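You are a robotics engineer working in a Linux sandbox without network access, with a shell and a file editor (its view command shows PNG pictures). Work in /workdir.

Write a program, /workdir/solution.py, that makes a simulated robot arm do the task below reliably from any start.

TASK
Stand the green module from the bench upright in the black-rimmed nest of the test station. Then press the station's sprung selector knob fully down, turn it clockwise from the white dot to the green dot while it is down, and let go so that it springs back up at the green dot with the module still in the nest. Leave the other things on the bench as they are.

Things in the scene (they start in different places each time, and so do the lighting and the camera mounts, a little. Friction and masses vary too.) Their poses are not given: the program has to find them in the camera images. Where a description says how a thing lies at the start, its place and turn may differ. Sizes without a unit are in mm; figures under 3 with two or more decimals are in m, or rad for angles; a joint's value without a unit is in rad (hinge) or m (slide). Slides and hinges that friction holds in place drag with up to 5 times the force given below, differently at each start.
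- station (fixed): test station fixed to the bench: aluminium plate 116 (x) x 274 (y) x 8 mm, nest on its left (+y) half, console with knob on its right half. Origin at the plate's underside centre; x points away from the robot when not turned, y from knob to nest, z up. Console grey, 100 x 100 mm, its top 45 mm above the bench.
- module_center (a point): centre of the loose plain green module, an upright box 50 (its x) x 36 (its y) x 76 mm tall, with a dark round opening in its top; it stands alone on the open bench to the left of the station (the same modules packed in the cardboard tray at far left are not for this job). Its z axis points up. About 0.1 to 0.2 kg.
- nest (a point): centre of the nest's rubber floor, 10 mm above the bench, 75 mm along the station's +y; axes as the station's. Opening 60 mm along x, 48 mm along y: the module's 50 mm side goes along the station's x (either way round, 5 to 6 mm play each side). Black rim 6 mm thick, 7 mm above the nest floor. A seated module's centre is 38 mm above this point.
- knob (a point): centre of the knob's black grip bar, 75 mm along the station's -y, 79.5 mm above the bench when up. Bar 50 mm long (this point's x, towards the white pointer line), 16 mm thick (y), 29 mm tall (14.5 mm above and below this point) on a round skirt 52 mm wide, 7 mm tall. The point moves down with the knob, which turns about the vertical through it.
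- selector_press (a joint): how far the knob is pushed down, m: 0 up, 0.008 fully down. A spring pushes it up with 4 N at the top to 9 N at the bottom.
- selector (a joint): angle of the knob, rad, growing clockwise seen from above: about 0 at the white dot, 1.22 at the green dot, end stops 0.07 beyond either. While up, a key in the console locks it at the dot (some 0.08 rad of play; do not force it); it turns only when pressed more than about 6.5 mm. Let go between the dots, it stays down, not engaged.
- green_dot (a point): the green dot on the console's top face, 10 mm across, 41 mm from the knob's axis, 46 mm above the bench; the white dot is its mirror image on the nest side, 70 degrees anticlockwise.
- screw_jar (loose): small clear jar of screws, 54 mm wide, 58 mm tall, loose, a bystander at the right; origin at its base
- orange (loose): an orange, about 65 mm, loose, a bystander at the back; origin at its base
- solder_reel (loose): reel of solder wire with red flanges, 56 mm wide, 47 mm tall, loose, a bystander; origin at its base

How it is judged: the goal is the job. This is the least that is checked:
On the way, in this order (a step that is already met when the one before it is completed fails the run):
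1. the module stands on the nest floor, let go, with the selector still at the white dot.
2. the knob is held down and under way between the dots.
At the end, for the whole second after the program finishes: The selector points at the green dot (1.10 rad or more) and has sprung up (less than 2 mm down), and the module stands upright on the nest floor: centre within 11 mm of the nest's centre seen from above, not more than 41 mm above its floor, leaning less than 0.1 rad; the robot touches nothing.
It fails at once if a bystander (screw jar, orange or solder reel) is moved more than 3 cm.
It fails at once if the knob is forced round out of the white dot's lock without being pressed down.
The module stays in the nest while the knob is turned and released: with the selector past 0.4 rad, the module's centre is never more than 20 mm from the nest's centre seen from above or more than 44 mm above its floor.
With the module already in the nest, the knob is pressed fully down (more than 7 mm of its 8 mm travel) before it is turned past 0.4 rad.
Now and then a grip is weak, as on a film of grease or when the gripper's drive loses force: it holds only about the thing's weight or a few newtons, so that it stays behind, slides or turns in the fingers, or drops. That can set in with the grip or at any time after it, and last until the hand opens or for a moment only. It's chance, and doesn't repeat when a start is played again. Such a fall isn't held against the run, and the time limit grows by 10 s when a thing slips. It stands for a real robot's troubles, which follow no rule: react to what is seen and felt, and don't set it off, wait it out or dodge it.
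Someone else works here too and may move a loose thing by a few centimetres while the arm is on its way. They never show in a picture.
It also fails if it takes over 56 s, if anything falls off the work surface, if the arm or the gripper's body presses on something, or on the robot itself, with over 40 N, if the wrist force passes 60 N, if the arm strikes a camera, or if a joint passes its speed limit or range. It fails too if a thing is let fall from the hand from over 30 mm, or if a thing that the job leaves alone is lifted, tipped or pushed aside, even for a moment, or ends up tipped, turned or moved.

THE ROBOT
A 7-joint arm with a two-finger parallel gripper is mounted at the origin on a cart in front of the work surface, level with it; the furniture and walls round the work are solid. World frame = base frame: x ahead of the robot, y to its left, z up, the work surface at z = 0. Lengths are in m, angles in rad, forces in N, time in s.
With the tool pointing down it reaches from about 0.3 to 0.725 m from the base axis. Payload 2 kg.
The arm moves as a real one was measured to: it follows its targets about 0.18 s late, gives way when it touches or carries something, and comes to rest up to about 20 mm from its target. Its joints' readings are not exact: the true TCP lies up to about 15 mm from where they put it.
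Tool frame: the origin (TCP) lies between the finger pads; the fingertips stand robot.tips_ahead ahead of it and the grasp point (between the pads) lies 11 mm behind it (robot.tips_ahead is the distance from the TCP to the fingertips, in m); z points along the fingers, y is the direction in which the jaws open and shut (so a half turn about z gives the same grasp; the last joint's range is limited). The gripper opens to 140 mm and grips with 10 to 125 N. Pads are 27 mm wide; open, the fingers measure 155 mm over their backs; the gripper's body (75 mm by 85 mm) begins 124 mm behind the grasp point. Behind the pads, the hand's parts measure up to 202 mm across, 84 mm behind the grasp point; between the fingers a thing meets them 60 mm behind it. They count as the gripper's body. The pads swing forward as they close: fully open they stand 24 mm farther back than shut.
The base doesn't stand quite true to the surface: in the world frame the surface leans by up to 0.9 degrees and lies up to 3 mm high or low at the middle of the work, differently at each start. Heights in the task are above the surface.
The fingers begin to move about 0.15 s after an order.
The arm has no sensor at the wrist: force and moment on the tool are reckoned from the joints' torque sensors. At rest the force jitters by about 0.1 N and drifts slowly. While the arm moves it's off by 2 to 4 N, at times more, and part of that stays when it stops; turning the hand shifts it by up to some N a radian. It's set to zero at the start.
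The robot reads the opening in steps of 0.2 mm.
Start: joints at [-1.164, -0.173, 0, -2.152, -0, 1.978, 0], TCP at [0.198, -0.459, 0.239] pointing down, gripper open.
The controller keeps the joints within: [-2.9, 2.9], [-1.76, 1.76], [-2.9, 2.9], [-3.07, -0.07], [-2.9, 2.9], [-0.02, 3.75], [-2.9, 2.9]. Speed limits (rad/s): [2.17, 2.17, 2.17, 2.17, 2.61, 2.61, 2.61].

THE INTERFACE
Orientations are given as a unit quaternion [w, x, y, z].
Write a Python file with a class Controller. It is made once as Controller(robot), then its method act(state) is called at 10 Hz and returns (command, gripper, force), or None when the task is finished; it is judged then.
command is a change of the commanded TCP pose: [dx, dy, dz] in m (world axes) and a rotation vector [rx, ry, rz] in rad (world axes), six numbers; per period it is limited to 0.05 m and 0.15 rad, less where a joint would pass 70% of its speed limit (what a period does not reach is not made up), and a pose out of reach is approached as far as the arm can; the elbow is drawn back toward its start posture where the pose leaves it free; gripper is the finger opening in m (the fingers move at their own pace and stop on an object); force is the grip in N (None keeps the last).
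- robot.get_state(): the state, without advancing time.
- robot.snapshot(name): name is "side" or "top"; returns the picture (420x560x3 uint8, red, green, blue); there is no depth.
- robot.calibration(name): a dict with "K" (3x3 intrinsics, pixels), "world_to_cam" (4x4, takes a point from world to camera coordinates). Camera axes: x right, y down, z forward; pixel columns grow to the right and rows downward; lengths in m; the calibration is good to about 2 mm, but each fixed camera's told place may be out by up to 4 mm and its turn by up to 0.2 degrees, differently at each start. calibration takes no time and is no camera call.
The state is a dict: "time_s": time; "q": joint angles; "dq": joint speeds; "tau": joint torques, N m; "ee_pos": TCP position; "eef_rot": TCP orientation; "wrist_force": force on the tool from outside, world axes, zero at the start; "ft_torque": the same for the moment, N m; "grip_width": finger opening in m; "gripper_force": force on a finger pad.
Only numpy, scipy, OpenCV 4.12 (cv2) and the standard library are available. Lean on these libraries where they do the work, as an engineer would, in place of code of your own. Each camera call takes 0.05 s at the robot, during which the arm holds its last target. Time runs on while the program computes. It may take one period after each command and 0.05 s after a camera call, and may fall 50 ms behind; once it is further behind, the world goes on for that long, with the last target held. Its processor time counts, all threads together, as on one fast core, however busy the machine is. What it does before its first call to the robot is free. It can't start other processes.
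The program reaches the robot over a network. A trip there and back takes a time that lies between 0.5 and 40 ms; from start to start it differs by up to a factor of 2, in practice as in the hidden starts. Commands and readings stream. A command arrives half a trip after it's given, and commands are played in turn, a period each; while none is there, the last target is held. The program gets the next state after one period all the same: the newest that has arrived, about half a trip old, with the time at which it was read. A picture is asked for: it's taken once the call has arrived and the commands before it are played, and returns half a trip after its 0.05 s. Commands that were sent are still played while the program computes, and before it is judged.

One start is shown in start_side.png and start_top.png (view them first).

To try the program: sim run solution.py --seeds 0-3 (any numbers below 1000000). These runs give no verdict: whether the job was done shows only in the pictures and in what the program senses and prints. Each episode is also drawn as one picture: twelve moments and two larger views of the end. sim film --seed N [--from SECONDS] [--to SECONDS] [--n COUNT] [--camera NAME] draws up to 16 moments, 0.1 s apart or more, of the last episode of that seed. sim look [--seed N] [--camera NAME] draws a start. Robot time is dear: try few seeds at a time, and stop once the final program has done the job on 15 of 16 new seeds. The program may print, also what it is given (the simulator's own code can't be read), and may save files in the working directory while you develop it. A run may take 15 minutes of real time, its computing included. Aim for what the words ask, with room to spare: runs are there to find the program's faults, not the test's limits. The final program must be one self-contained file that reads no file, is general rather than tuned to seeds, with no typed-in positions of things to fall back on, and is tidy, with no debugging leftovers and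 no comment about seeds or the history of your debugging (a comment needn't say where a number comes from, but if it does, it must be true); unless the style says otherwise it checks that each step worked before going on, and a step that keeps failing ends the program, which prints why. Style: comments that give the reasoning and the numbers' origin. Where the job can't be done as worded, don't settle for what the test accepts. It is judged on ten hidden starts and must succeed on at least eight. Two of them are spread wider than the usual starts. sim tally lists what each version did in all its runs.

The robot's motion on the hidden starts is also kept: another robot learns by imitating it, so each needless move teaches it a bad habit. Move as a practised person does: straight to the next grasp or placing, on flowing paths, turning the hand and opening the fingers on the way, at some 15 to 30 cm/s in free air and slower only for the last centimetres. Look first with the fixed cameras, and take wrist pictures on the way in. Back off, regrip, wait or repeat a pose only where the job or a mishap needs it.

View /workdir/start_side.png

View /workdir/start_top.png

```bash
cd /workdir; ls -la; sim --help; sim run --help; sim look --help; sim film --help; nproc; python3 -V
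```

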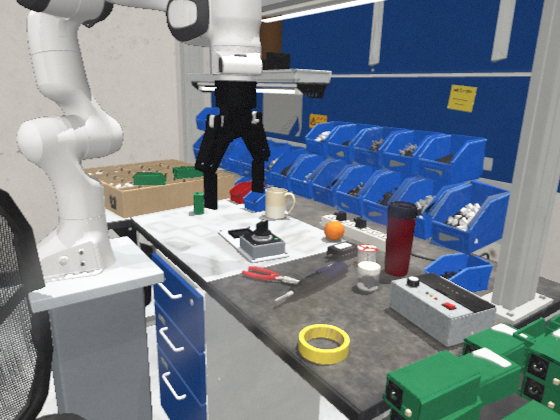

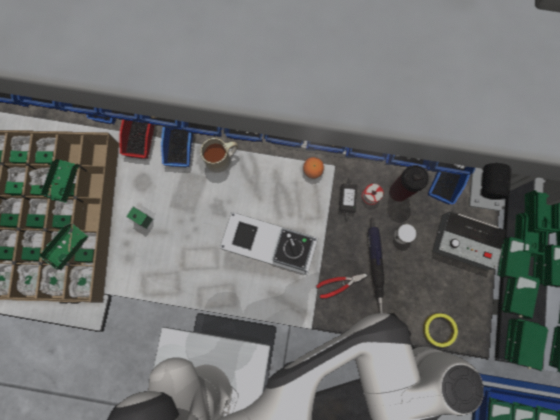

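```text
total 684
drwxr-xr-x  3 agent agent   4096 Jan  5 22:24 .
drwxr-xr-x 23 root  root    4096 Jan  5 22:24 ..
drwxr-xr-x  2 agent agent   4096 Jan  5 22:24 pics
-rw-r--r--  1 agent agent 397707 Jan  1  1970 start_side.png
-rw-r--r--  1 agent agent 283647 Jan  1  1970 start_top.png
usage: sim [-h] {run,look,film,tally} ...

positional arguments:
  {run,look,film,tally}

options:
  -h, --help            show this help message and exit
usage: sim run [-h] [--seeds SEEDS] [--film] program

positional arguments:
  program

options:
  -h, --help     show this help message and exit
  --seeds SEEDS
  --film
usage: sim look [-h] [--seed SEED] [--camera CAMERA]

options:
  -h, --help       show this help message and exit
  --seed SEED
  --camera CAMERA
usage: sim film [-h] [--seed SEED] [--from START] [--to STOP] [--n N]
                [--camera CAMERA]

options:
  -h, --help       show this help message and exit
  --seed SEED
  --from START
  --to STOP
  --n N
  --camera CAMERA
4
Python 3.13.15
```

```bash
cd /workdir; for s in 0 1 2; do sim look --seed $s; done; sim look --seed 3 --camera top; ls -la pics; sim tally; python3 -c "import cv2,scipy,numpy;print(cv2.__version__,scipy.__version__,numpy.__version__)"; python3 -c "import matplotlib"
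```

```text
picture: /workdir/pics/look_1.png
picture: /workdir/pics/look_2.png
picture: /workdir/pics/look_3.png
picture: /workdir/pics/look_4.png
total 1448
drwxr-xr-x 2 agent agent   4096 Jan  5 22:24 .
drwxr-xr-x 3 agent agent   4096 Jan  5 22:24 ..
-rw-r--r-- 1 agent agent 396853 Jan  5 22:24 look_1.png
-rw-r--r-- 1 agent agent 401570 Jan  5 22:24 look_2.png
-rw-r--r-- 1 agent agent 399671 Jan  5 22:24 look_3.png
-rw-r--r-- 1 agent agent 269686 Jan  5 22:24 look_4.png
no runs yet
4.12.0 1.16.1 2.3.5
Traceback (most recent call last):
  File "<string>", line 1, in <module>
    import matplotlib
ModuleNotFoundError: No module named 'matplotlib'
```

```bash
cd /workdir; mkdir -p data; cat > probe.py <<'E'
import numpy as np, pickle, time, os
class Controller:
    def __init__(s, robot):
        s.r=robot
    def act(s, st):
        r=s.r
        d=dict(state=st, cal={n:r.calibration(n) for n in('top','side')}, img={n:[r.snapshot(n) for _ in range(2)] for n in('top','side')})
        k=len([f for f in os.listdir('/workdir/data') if f.startswith('p')])
        pickle.dump(d,open('/workdir/data/p%d_%d.pkl'%(k,os.getpid()),'wb'))
        print(k,os.getpid(),st,r.tips_ahead,[a for a in dir(r) if a[0]!='_'])
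        print(d['cal'])
        return None
E
sim run probe.py --seeds 0-1; ls data pics
```

```text
seed 0: ran (1.57 s)
  peaks (forces smoothed over 0.04 s; joint_speed as a share of its limit): {'wrist_N': 0.05, 'joint_speed': 0.0}
  printed:
    1 937 {'time_s': 0.0, 'q': array([-1.16400302e+00, -1.74147387e-01,  6.04944697e-06, -2.15595914e+00,
           -8.63764414e-09,  1.97834444e+00,  5.99835627e-06]), 'dq': array([-1.98576116e-03, -3.56971089e-04, -1.88000557e-03,  9.38456113e-05,
            8.28819264e-04,  3.83325894e-03,  2.59613760e-04]), 'tau': array([-8.71598815e-02, -2.55375886e+01, -2.66446543e-01,  2.43976008e+01,
            6.50291445e-01,  2.68363253e+00,  1.47244102e-02]), 'ee_pos': array([ 0.19715955, -0.45762634,  0.2375515 ]), 'eef_rot': array([-0.00095253,  0.83536283, -0.54969622, -0.00144853]), 'wrist_force': array([0., 0., 0.]), 'ft_torque': array([-0.00301973, -0.00195327, -0.00454216]), 'gripper_force': 0.0, 'grip_width': 0.13992} 0.008 ['IKError', 'calibration', 'get_state', 'snapshot', 'tips_ahead']
    {'top': {'K': array([[461.95566748,   0.        , 275.10787805],
           [  0.        , 461.95566748, 203.45572947],
           [  0.        ,   0.        ,   1.        ]]), 'world_to_cam': array([[ 0.00399421, -0.99940118, -0.03437031, -0.09440951],
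           [-0.98462212,  0.00207244, -0.1746854 ,  0.54151433],
           [ 0.17465202,  0.0345395 , -0.98402423,  1.30015457],
           [ 0.        ,  0.        ,  0.        ,  1.        ]])}, 'side': {'K': array([[428.70196792,   0.        , 276.0422056 ],
           [  0.        , 428.70196792, 208.73966932],
           [  0.        ,   0.        ,   1.        ]]), 'world_to_cam': array([[ 0.80368816, -0.59446665, -0.02635819, -0.48982807],
           [-0.18041798, -0.20122657, -0.96278618,  0.14594159],
           [ 0.5670403 ,  0.77853534, -0.26897588,  1.1359958 ],
           [ 0.        ,  0.        ,  0.        ,  1.        ]])}}
seed 1: ran (1.57 s)
  peaks (forces smoothed over 0.04 s; joint_speed as a share of its limit): {'wrist_N': 0.06, 'joint_speed': 0.0}
  printed:
    0 938 {'time_s': 0.0, 'q': array([-1.16399920e+00, -1.74144944e-01,  7.58216889e-07, -2.15596312e+00,
            1.03660755e-06,  1.97835161e+00, -1.67689456e-06]), 'dq': array([-1.62942987e-03, -4.20821127e-05,  2.16339974e-03,  1.73488099e-03,
            9.59090035e-04,  1.70112522e-03,  1.08197778e-03]), 'tau': array([ 2.97528568e-01, -2.56331758e+01,  1.85561552e-01,  2.43851863e+01,
            6.71333759e-01,  2.67690539e+00,  1.33880475e-02]), 'ee_pos': array([ 0.19715948, -0.45762697,  0.23754903]), 'eef_rot': array([-0.00095312,  0.83536445, -0.54969377, -0.00144769]), 'wrist_force': array([0., 0., 0.]), 'ft_torque': array([ 0.00448225, -0.01025517,  0.0030341 ]), 'gripper_force': 0.0, 'grip_width': 0.13992} 0.008 ['IKError', 'calibration', 'get_state', 'snapshot', 'tips_ahead']
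    {'top': {'K': array([[461.95566748,   0.        , 275.10787805],
           [  0.        , 461.95566748, 203.45572947],
           [  0.        ,   0.        ,   1.        ]]), 'world_to_cam': array([[-0.01949194, -0.99956276, -0.02223418, -0.10244538],
           [-0.99021449,  0.02237371, -0.13774859,  0.51370166],
           [ 0.13818582,  0.01933162, -0.99021764,  1.31215613],
           [ 0.        ,  0.        ,  0.        ,  1.        ]])}, 'side': {'K': array([[428.70196792,   0.        , 276.0422056 ],
           [  0.        , 428.70196792, 208.73966932],
           [  0.        ,   0.        ,   1.        ]]), 'world_to_cam': array([[ 0.80893096, -0.58758998, -0.01920194, -0.49648644],
           [-0.19963517, -0.24382217, -0.94905034,  0.1302886 ],
           [ 0.55297061,  0.77154959, -0.31453892,  1.13671765],
           [ 0.        ,  0.        ,  0.        ,  1.        ]])}}
2 run
data:
p0_938.pkl
p1_937.pkl

pics:
look_1.png
look_2.png
look_3.png
look_4.png
```

```bash
cd /workdir; mv data/p1_937.pkl data/s0.pkl; mv data/p0_938.pkl data/s1.pkl; cat > probe.py <<'E'
import numpy as np, pickle, time, os
class Controller:
    def __init__(s, robot):
        s.r=robot
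    def act(s, st):
        r=s.r
        d=dict(state=st, cal={n:r.calibration(n) for n in('top','side')}, img={n:[r.snapshot(n) for _ in range(2)] for n in('top','side')})
        k=int(abs(d['cal']['top']['world_to_cam'][0,3])*1e8)
        pickle.dump(d,open('/workdir/data/k%d.pkl'%k,'wb'))
        print('KEY',k)
        return None
E
sim run probe.py --seeds 2-11 > o.txt; awk '/^seed/{s=$2; sub(":","",s)} /KEY/{print "mv data/k"$2".pkl data/s"s".pkl"}' o.txt | sh; ls data
cat > v.py <<'E'
import pickle,cv2,numpy as np
D=[pickle.load(open(f'data/s{i}.pkl','rb')) for i in range(12)]
def grid(L,n): 
    return np.vstack([np.hstack(L[i:i+n]) for i in range(0,len(L),n)])
cv2.imwrite('a.png',grid([cv2.resize(d['img']['top'][0][110:350,70:410,::-1],None,fx=1.7,fy=1.7,interpolation=cv2.INTER_CUBIC) for d in D],3))
cv2.imwrite('b.png',grid([cv2.resize(d['img']['side'][0][150:310,130:370,::-1],None,fx=2.4,fy=2.4,interpolation=cv2.INTER_CUBIC) for d in D],3))
for d in D:
    print([np.linalg.inv(d['cal'][n]['world_to_cam'])[:3,3].round(3) for n in ('top','side')], np.std(d['img']['top'][0].astype(float)-d['img']['top'][1]))
E
python3 v.py
```

View /workdir/a.png

View /workdir/b.png

```text
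s0.pkl
s1.pkl
s10.pkl
s11.pkl
s2.pkl
s3.pkl
s4.pkl
s5.pkl
s6.pkl
s7.pkl
s8.pkl
s9.pkl
[array([ 0.306, -0.14 ,  1.371]), array([-0.224, -1.146,  0.433])] 1.0802695519289083
[array([ 0.325, -0.139,  1.368]), array([-0.201, -1.137,  0.472])] 1.1113671869858537
[array([ 0.289, -0.161,  1.39 ]), array([-0.203, -1.148,  0.443])] 1.104820205170053
[array([ 0.288, -0.153,  1.381]), array([-0.231, -1.149,  0.435])] 1.1034085681370347
[array([ 0.322, -0.138,  1.368]), array([-0.213, -1.134,  0.475])] 1.1024313291238577
[array([ 0.284, -0.159,  1.391]), array([-0.195, -1.153,  0.433])] 1.1352301838518069
[array([ 0.308, -0.164,  1.396]), array([-0.216, -1.151,  0.469])] 1.1385714762858536
[array([ 0.301, -0.147,  1.361]), array([-0.225, -1.168,  0.415])] 1.1834228351315763
[array([ 0.29 , -0.132,  1.383]), array([-0.193, -1.133,  0.459])] 1.1045827949866895
[array([ 0.294, -0.14 ,  1.39 ]), array([-0.201, -1.161,  0.459])] 1.1116350079297337
[array([ 0.311, -0.152,  1.399]), array([-0.205, -1.127,  0.441])] 1.0551017529492868
[array([ 0.278, -0.136,  1.358]), array([-0.222, -1.143,  0.44 ])] 1.096113867218984
```

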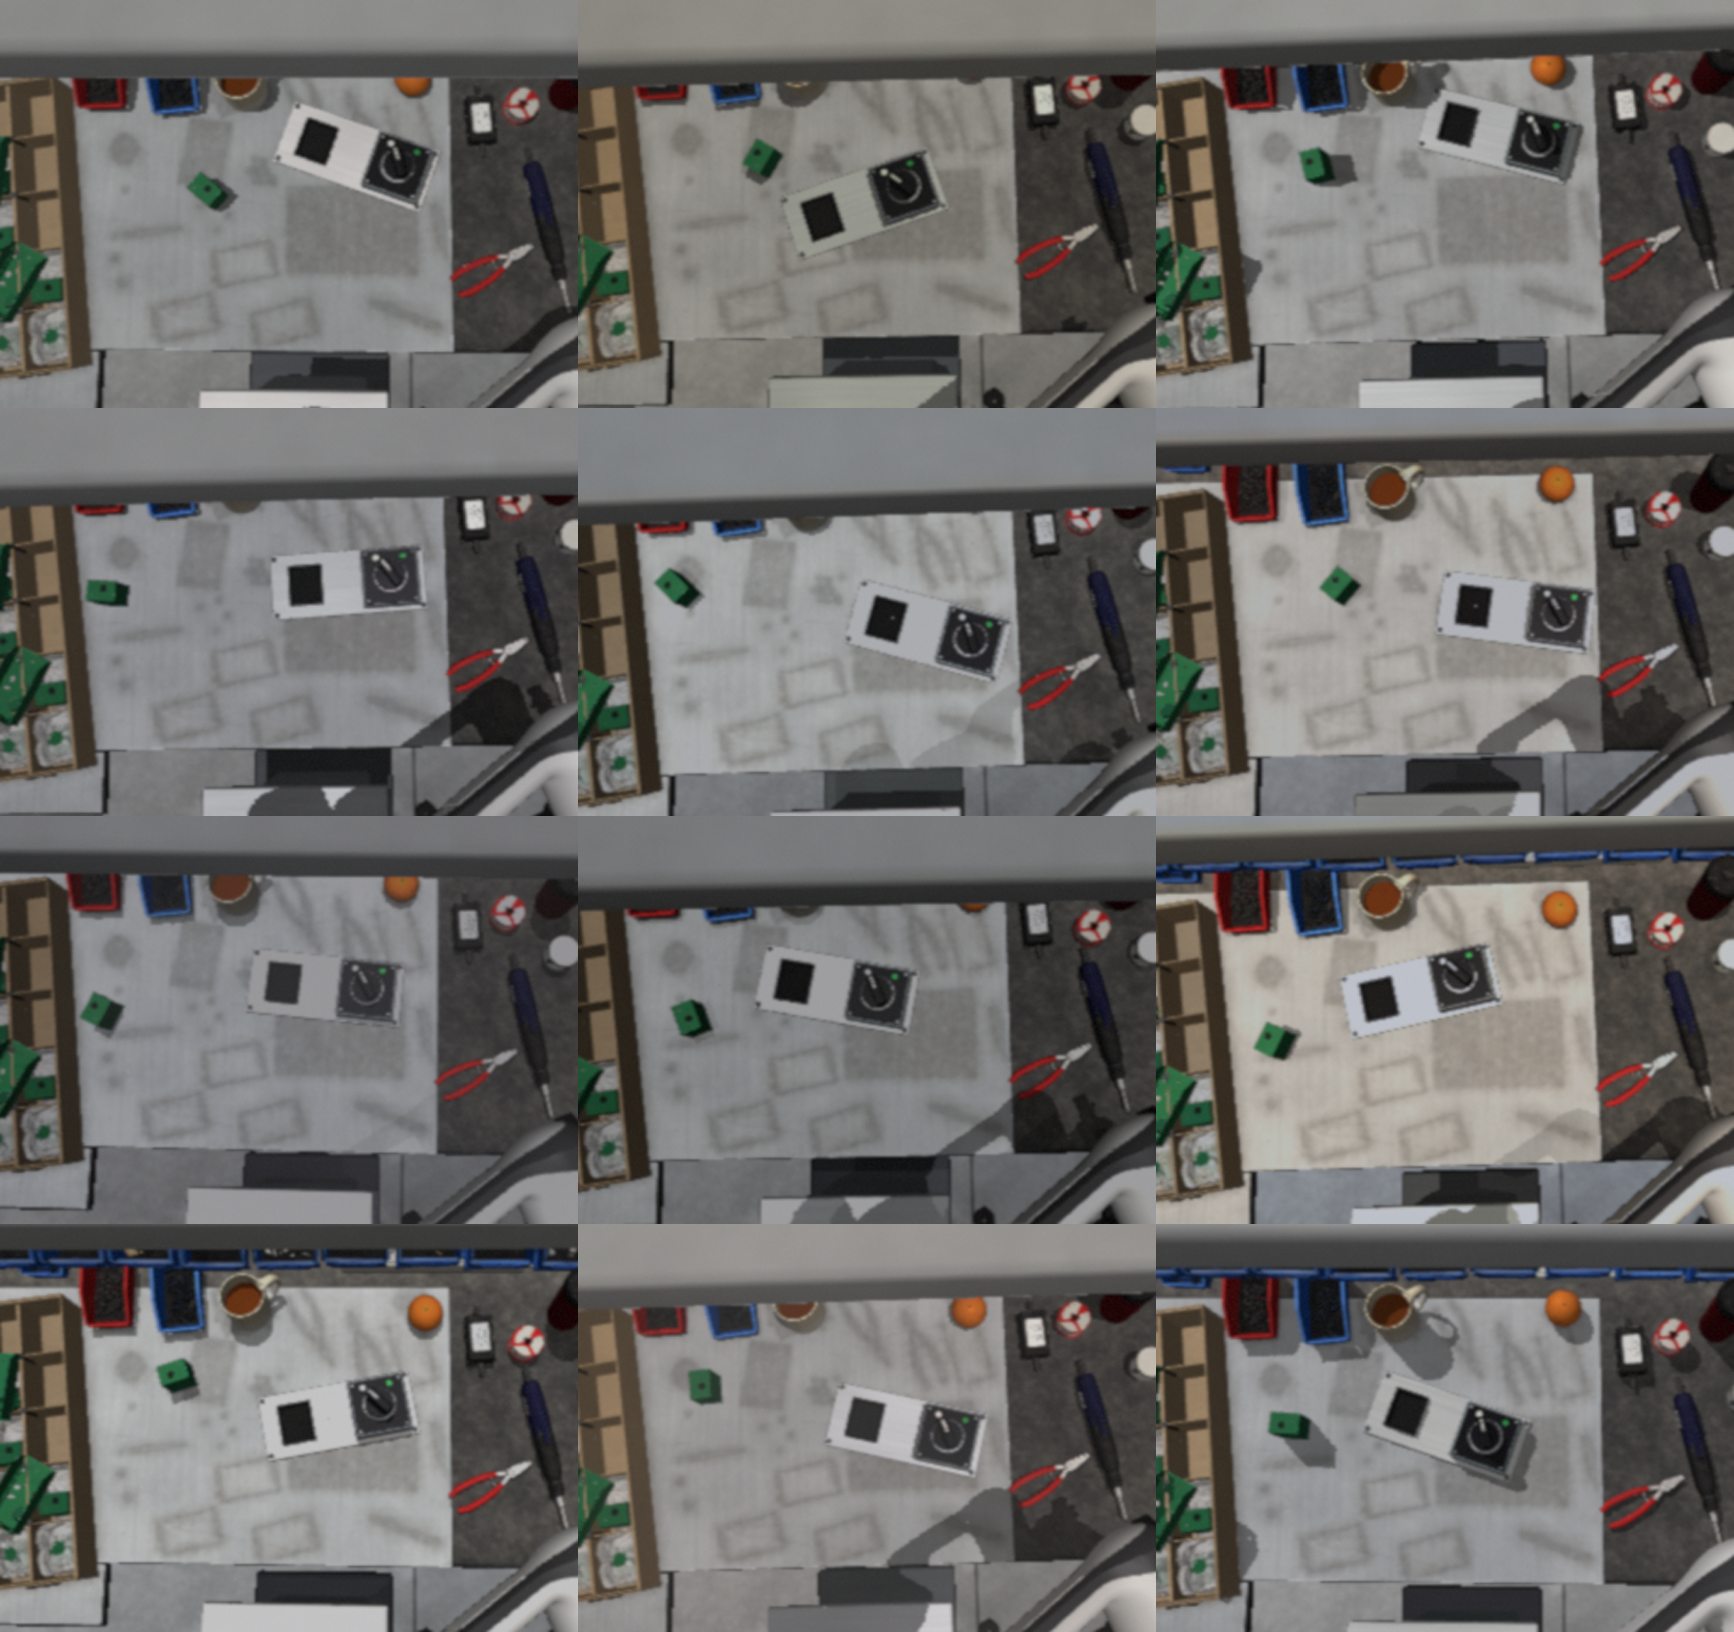

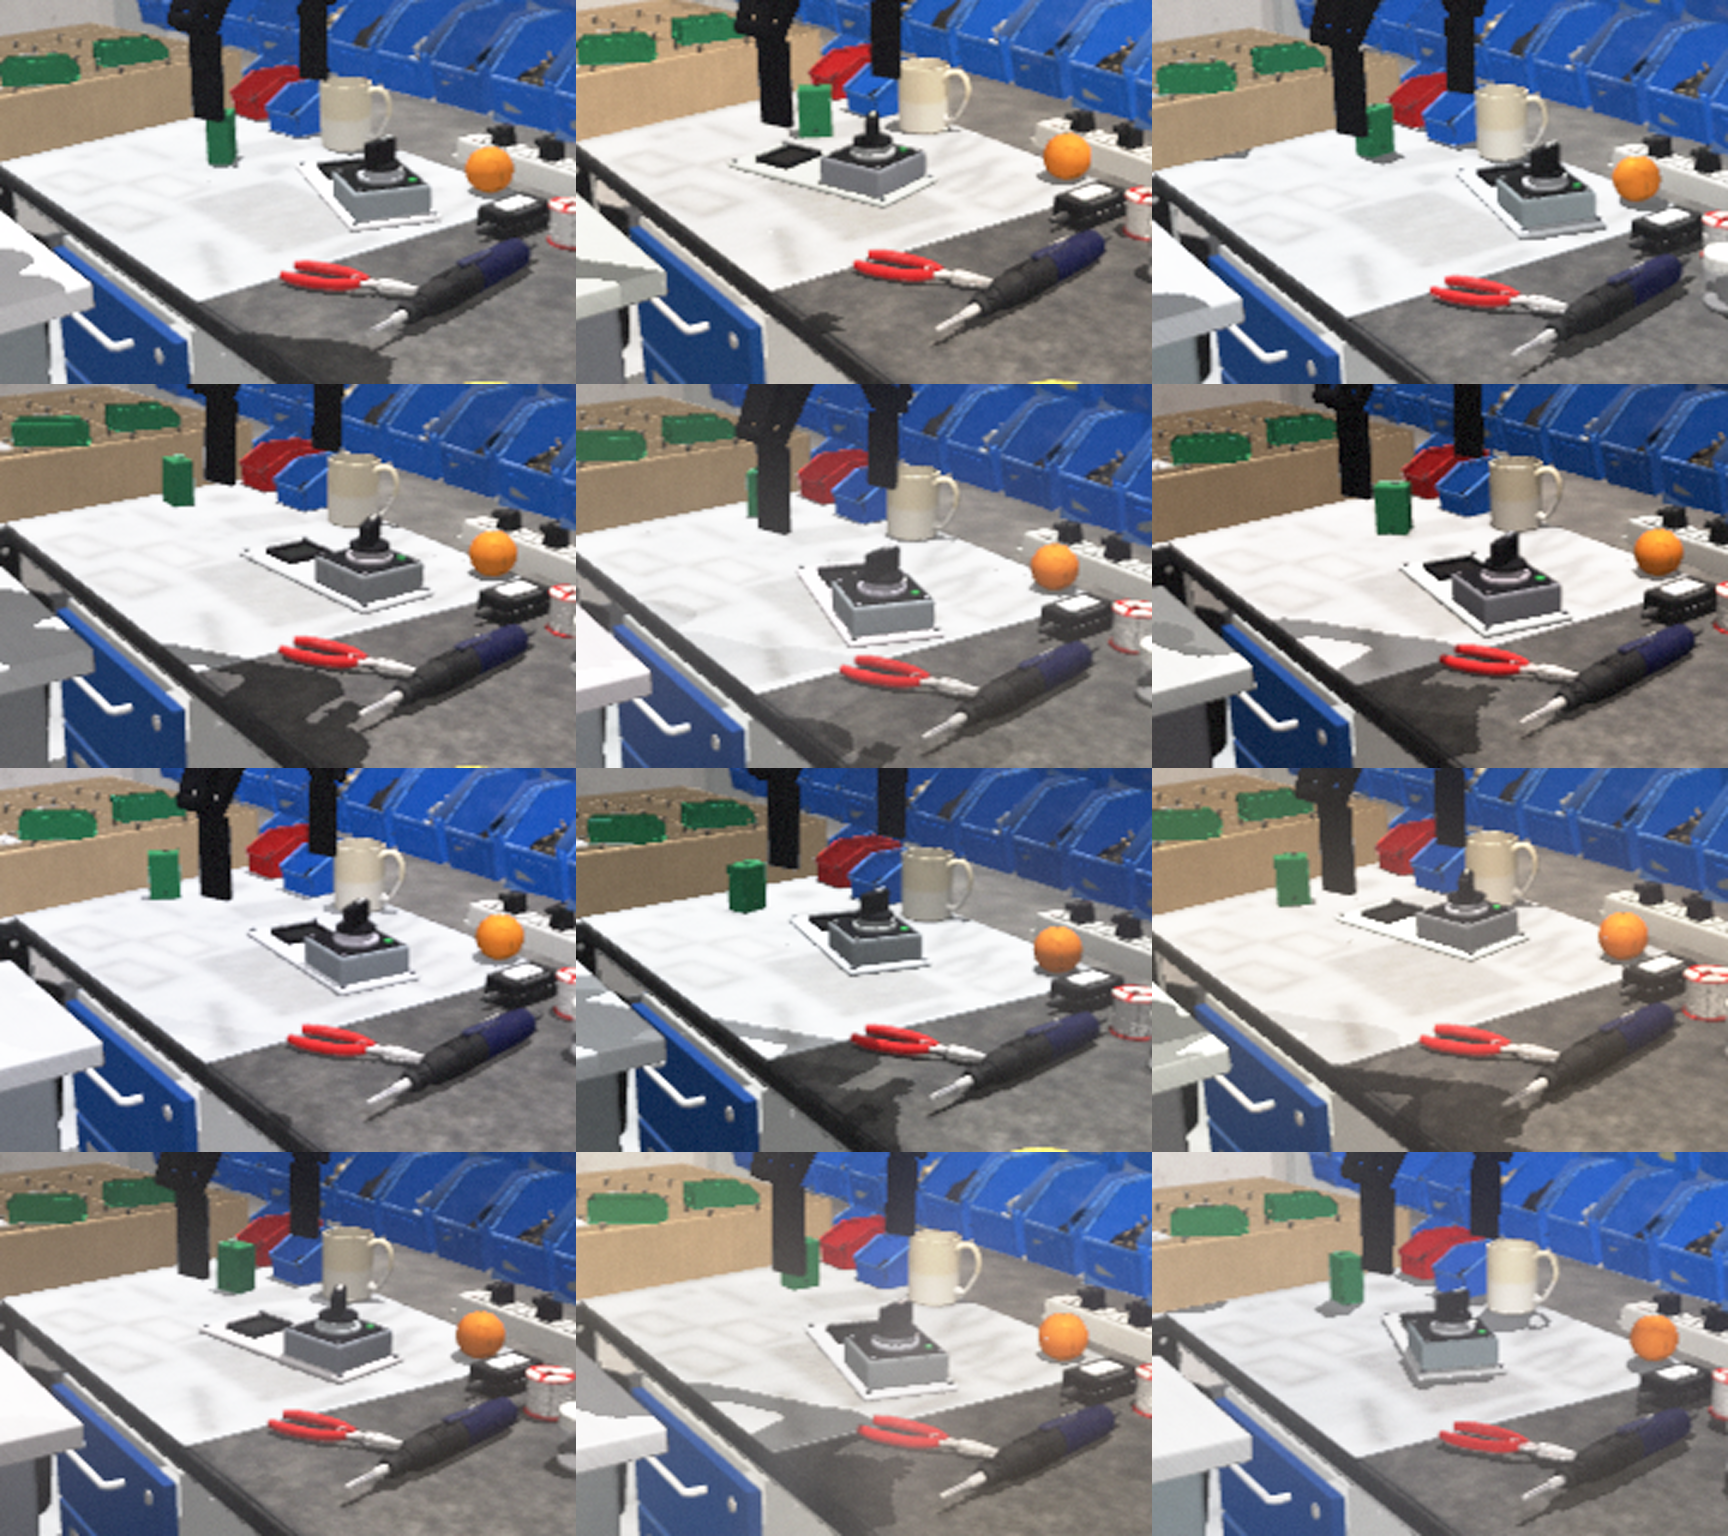

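```bash
cd /workdir; cat > v.py <<'E'
import pickle,cv2,numpy as np
D=[pickle.load(open(f'data/s{i}.pkl','rb')) for i in range(12)]
def crop(i,n,u,v,w,h,s): return cv2.resize(D[i]['img'][n][0][v-h:v+h,u-w:u+w,::-1],None,fx=s,fy=s,interpolation=cv2.INTER_NEAREST)
cv2.imwrite('a.png',np.vstack([np.hstack([crop(0,'top',280,202,56,36,8),crop(5,'top',283,228,56,36,8)]),np.hstack([crop(0,'side',270,218,56,36,8),crop(1,'side',238,208,56,36,8)]),np.hstack([crop(0,'top',192,222,14,14,16),crop(4,'top',128,215,14,14,16),crop(2,'top',165,207,14,14,16),crop(11,'side',211,202,14,14,16)])]))
E
python3 v.py
```

View /workdir/a.png

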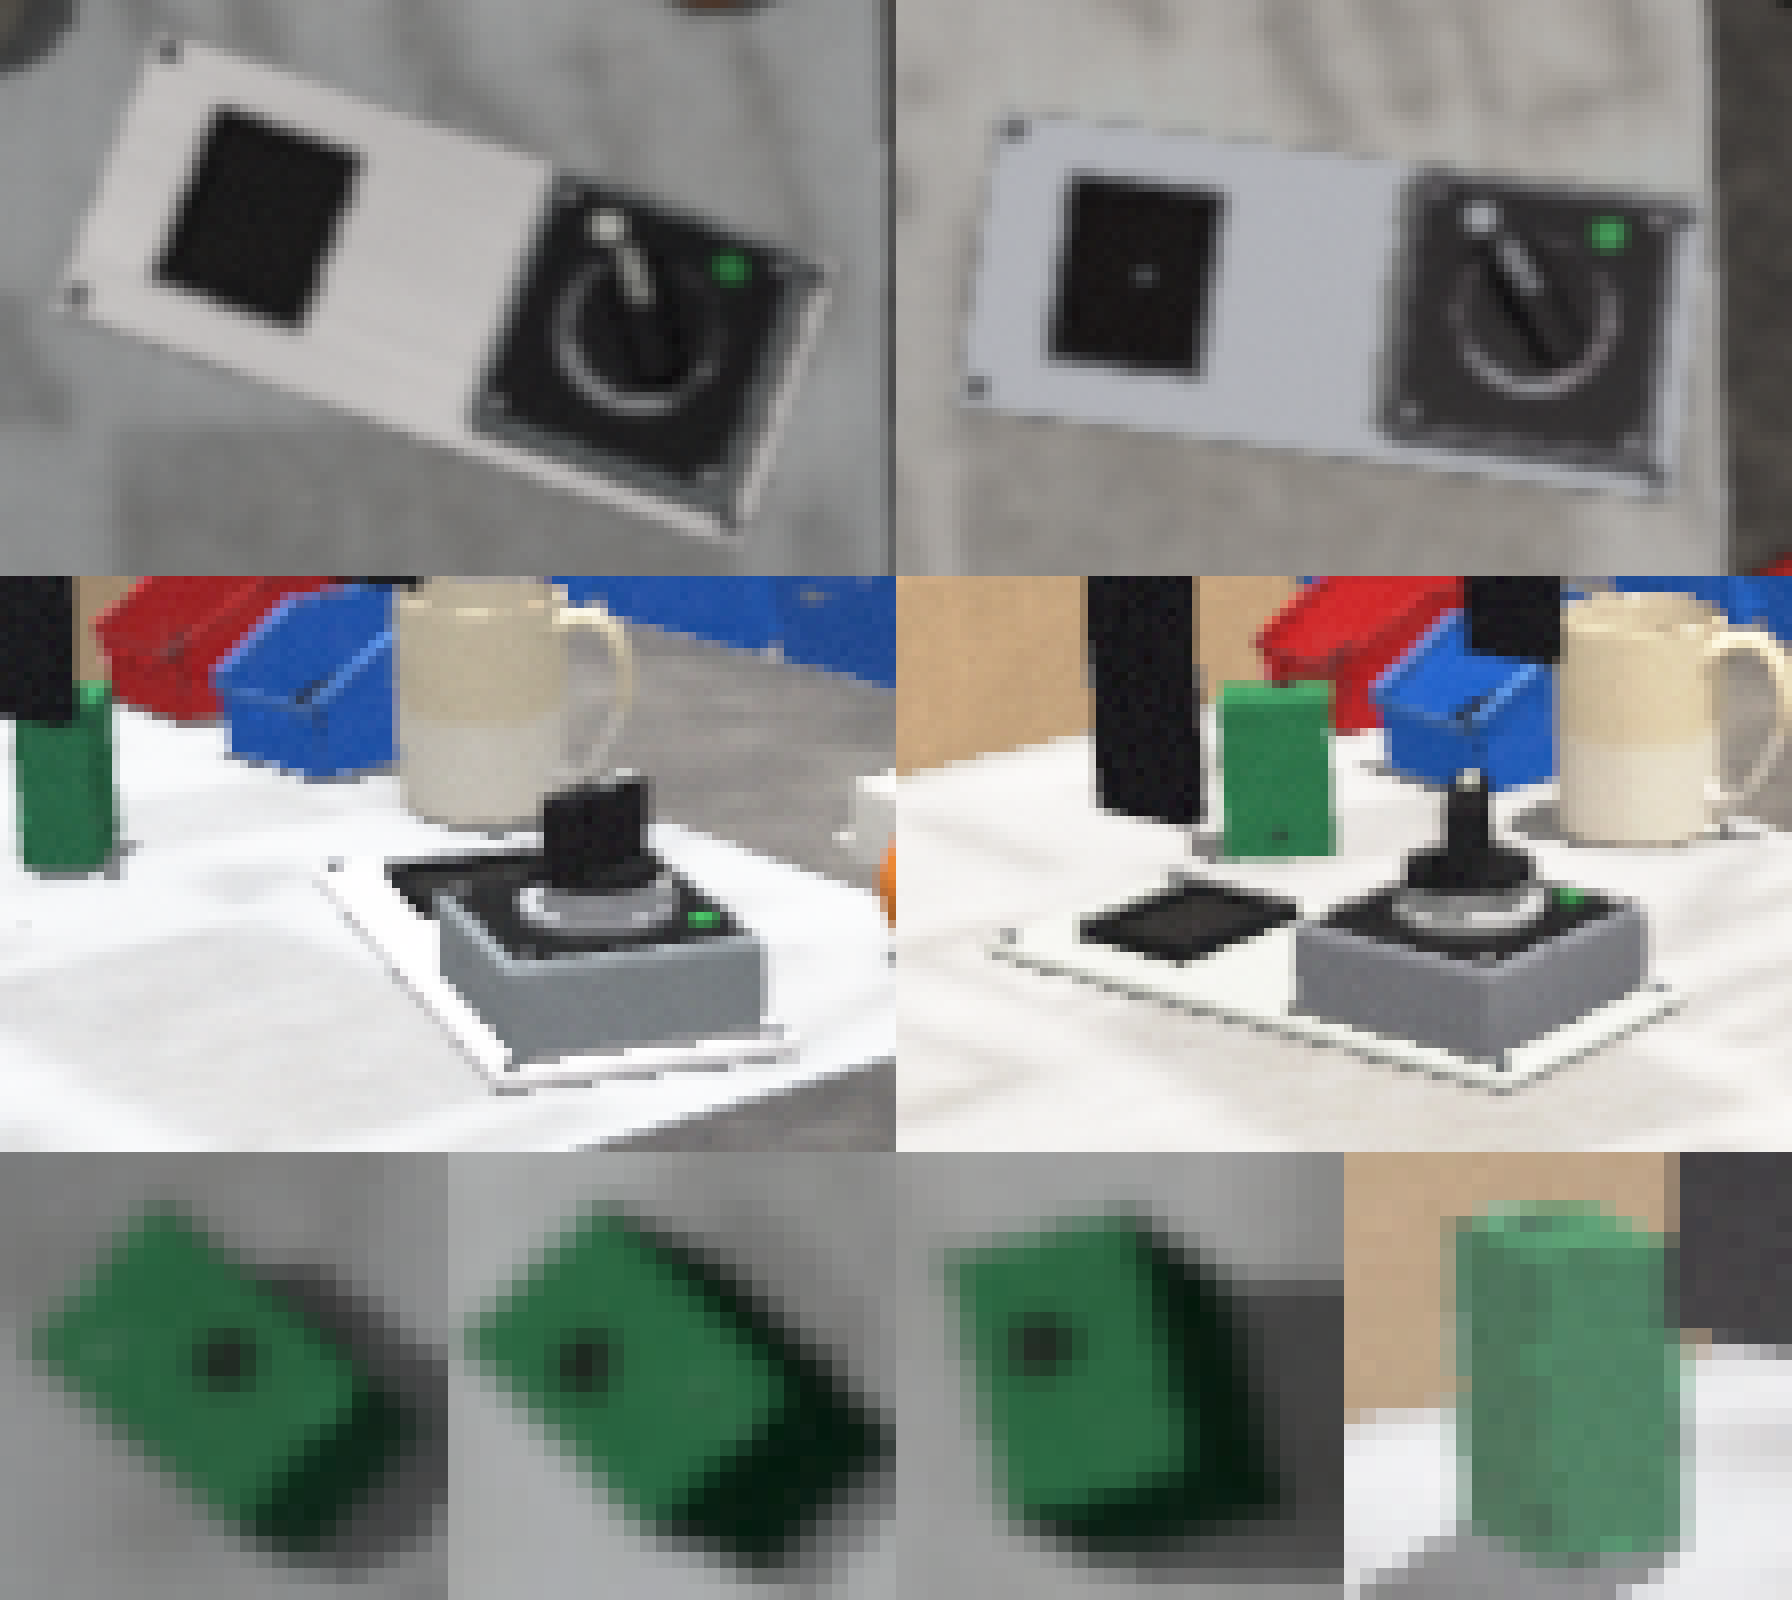

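```bash
cd /workdir; cat > rough.py <<'E'
import numpy as np, cv2, pickle
from scipy.spatial.transform import Rotation as Rot
def proj(c,P):
    p=P@c['world_to_cam'][:3,:3].T+c['world_to_cam'][:3,3]
    p=p@c['K'].T
    return p[...,:2]/p[...,2:]
XS=np.arange(.2,.85,.003);YS=np.arange(-.5,.7,.003)
def ortho(c,img,z):
    X,Y=np.meshgrid(XS,YS,indexing='ij')
    uv=proj(c,np.stack([X,Y,X*0+z],-1)).astype(np.float32)
    return cv2.remap(img,uv[...,0],uv[...,1],cv2.INTER_LINEAR)
def station(c,img):
    g=ortho(c,img,.03).astype(np.float32).mean(2)
    u=np.arange(-50,51)*.003;X,Y=np.meshgrid(u,u,indexing='ij');best=(-1,)
    for a in np.radians(np.arange(-45,46,2)):
        x=X*np.cos(a)+Y*np.sin(a);y=-X*np.sin(a)+Y*np.cos(a)
        m=((abs(x)<.058)&(abs(y)<.137)).astype(np.float32)
        t=1-(((abs(x)<.036)&(abs(y-.075)<.03))|((abs(x)<.05)&(abs(y+.075)<.05))).astype(np.float32)
        r=np.nan_to_num(cv2.matchTemplate(g,t,cv2.TM_CCOEFF_NORMED,mask=m),posinf=0)
        i,j=np.unravel_index(r.argmax(),r.shape)
        if r[i,j]>best[0]:best=(r[i,j],XS[i+50],YS[j+50],a)
    return best
def module(c,img):
    o=ortho(c,img,.076).astype(np.float32);g=o[...,1]-np.maximum(o[...,0],o[...,2])
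    out=[]
    for k in cv2.findContours((g>20).astype(np.uint8),cv2.RETR_EXTERNAL,cv2.CHAIN_APPROX_NONE)[0]:
        (j,i),(w,h),a=cv2.minAreaRect(k)
        if 100<w*h<400:
            b=cv2.boxPoints(((j,i),(w,h),a));e=max(b[1]-b[0],b[2]-b[1],key=np.linalg.norm)
            out.append((XS[0]+i*.003,YS[0]+j*.003,(np.arctan2(e[0],e[1])+np.pi/2)%np.pi-np.pi/2))
    return min(out,key=lambda t:t[1])
if __name__=='__main__':
    for i in range(12):
        d=pickle.load(open(f'data/s{i}.pkl','rb'))
        print(i,np.round(station(d['cal']['top'],d['img']['top'][0]),3),np.round(module(d['cal']['top'],d['img']['top'][0]),3))
E
python3 rough.py
sed '/__main__/,$d' rough.py > exp1.py; cat >> exp1.py <<'E'
def down(y): return Rot.from_euler('z',y)*Rot.from_euler('x',np.pi)
class Controller:
    def __init__(s,r):
        s.r=r;s.cal={n:r.calibration(n) for n in('top','side')};s.g=s.run();s.log=[];s.pics=[];s.w=.14
    def snap(s,tag):
        for n in('top','side'):
            a=s.r.get_state();im=s.r.snapshot(n);s.pics.append(dict(tag=tag,cam=n,img=im,before=a,st=s.r.get_state()))
    def move(s,p,yaw,T,hold=0,tag=None):
        p0,y0=s.p.copy(),s.y;n=int(T*10)
        for k in range(1,n+1+hold):
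            u=min(1,k/n);u=u*u*(3-2*u)
            q=p0+(np.array(p)-p0)*u;y=y0+(yaw-y0)*u
            c=np.r_[q-s.p,0,0,y-s.y];s.p,s.y=q,y
            yield c
            if tag and k%4==0:s.snap(tag)
    def fix(s,p,yaw):
        for k in range(2):
            yield from s.move(s.p+.8*(np.array(p)-s.st['ee_pos']),yaw,.2,4)
    def run(s):
        s.snap('start');im=s.pics[0]['img'];_,sx,sy,sa=station(s.cal['top'],im);mx,my,ma=module(s.cal['top'],im)
        s.p=s.st['ee_pos'].copy();s.y=-1.164;s.w=.09
        yield from s.move([mx,my,.16],ma,3.5,6,'go');s.snap('above')
        yield from s.fix([mx,my,.14],ma)
        yield from s.move(s.p-[0,0,.08],ma,1,4);yield from s.fix([mx,my,.05],ma);s.snap('around')
        s.w=0
        yield from s.move(s.p,ma,1.2);s.snap('closed')
        yield from s.move(s.p+[0,0,.05],ma,.6,4);s.snap('lift')
        nx,ny=sx-.075*np.sin(sa),sy+.075*np.cos(sa)
        yield from s.move([nx,ny,.1],sa,2,6,'carry');yield from s.fix([nx,ny,.085],sa);s.snap('nest')
        f0=s.st['wrist_force'][2]
        for k in range(40):
            yield from s.move(s.p-[0,0,.003],sa,.1)
            if s.st['wrist_force'][2]-f0>10:break
        s.snap('down');s.w=.07
        yield from s.move(s.p+[0,0,.01],sa,.3,5);s.snap('open')
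        yield from s.move(s.p+[0,0,.1],sa,1);s.w=.05
        kx,ky=2*sx-nx,2*sy-ny
        yield from s.move([kx,ky,.14],sa+.61,1.2,4);yield from s.fix([kx,ky,.125],sa+.61);s.snap('knob')
    def act(s,st):
        s.st=st
        c=next(s.g,None)
        s.log.append((st,s.p.copy(),s.y,s.w))
        if c is None:
            k=int(abs(s.cal['top']['world_to_cam'][0,3])*1e8);print('KEY',k)
            pickle.dump(dict(cal=s.cal,log=s.log,pics=s.pics),open('/workdir/data/k%d.pkl'%k,'wb'));return None
        return c,s.w,40
E
sim run exp1.py --seeds 0-1 | tee o.txt;  awk '/^seed/{s=$2; sub(":","",s)} /KEY/{print "mv data/k"$2".pkl data/e"s".pkl"}' o.txt | sh
```

```text
0 [ 0.921  0.554 -0.107 -0.332] [0.487 0.146 0.876]
1 [ 0.92   0.44  -0.002  0.332] [ 0.518  0.168 -0.54 ]
2 [ 0.877  0.575 -0.095 -0.262] [0.523 0.224 0.245]
3 [ 0.907  0.5   -0.101  0.087] [ 0.484  0.316 -1.571]
4 [ 0.924  0.443 -0.113 -0.297] [0.528 0.311 0.785]
5 [ 0.917  0.458 -0.125 -0.157] [ 0.507  0.179 -0.695]
6 [ 0.923  0.503 -0.071 -0.087] [ 0.449  0.315 -0.427]
7 [ 0.924  0.503  0.028 -0.192] [0.451 0.269 0.381]
8 [0.919 0.518 0.034 0.227] [ 0.432  0.282 -0.464]
9 [ 0.906  0.482 -0.071  0.192] [ 0.545  0.211 -1.249]
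10 [ 0.918  0.452 -0.086 -0.227] [0.533 0.264 0.   ]
11 [ 0.89   0.473 -0.005 -0.332] [0.467 0.26  1.488]
seed 0: ran (25.14 s, 0.46 s of it while the program computed)
  peaks (forces smoothed over 0.04 s; joint_speed as a share of its limit): {'wrist_N': 11.04, 'joint_speed': 0.41}
  printed:
    KEY 9440950
seed 1: ran (24.87 s, 0.53 s of it while the program computed)
  peaks (forces smoothed over 0.04 s; joint_speed as a share of its limit): {'wrist_N': 12.35, 'joint_speed': 0.42}
  printed:
    KEY 10244537
seed 0 drawn, picture: /workdir/pics/film_14_0.png
seed 1 drawn, picture: /workdir/pics/film_14_1.png
2 run
```

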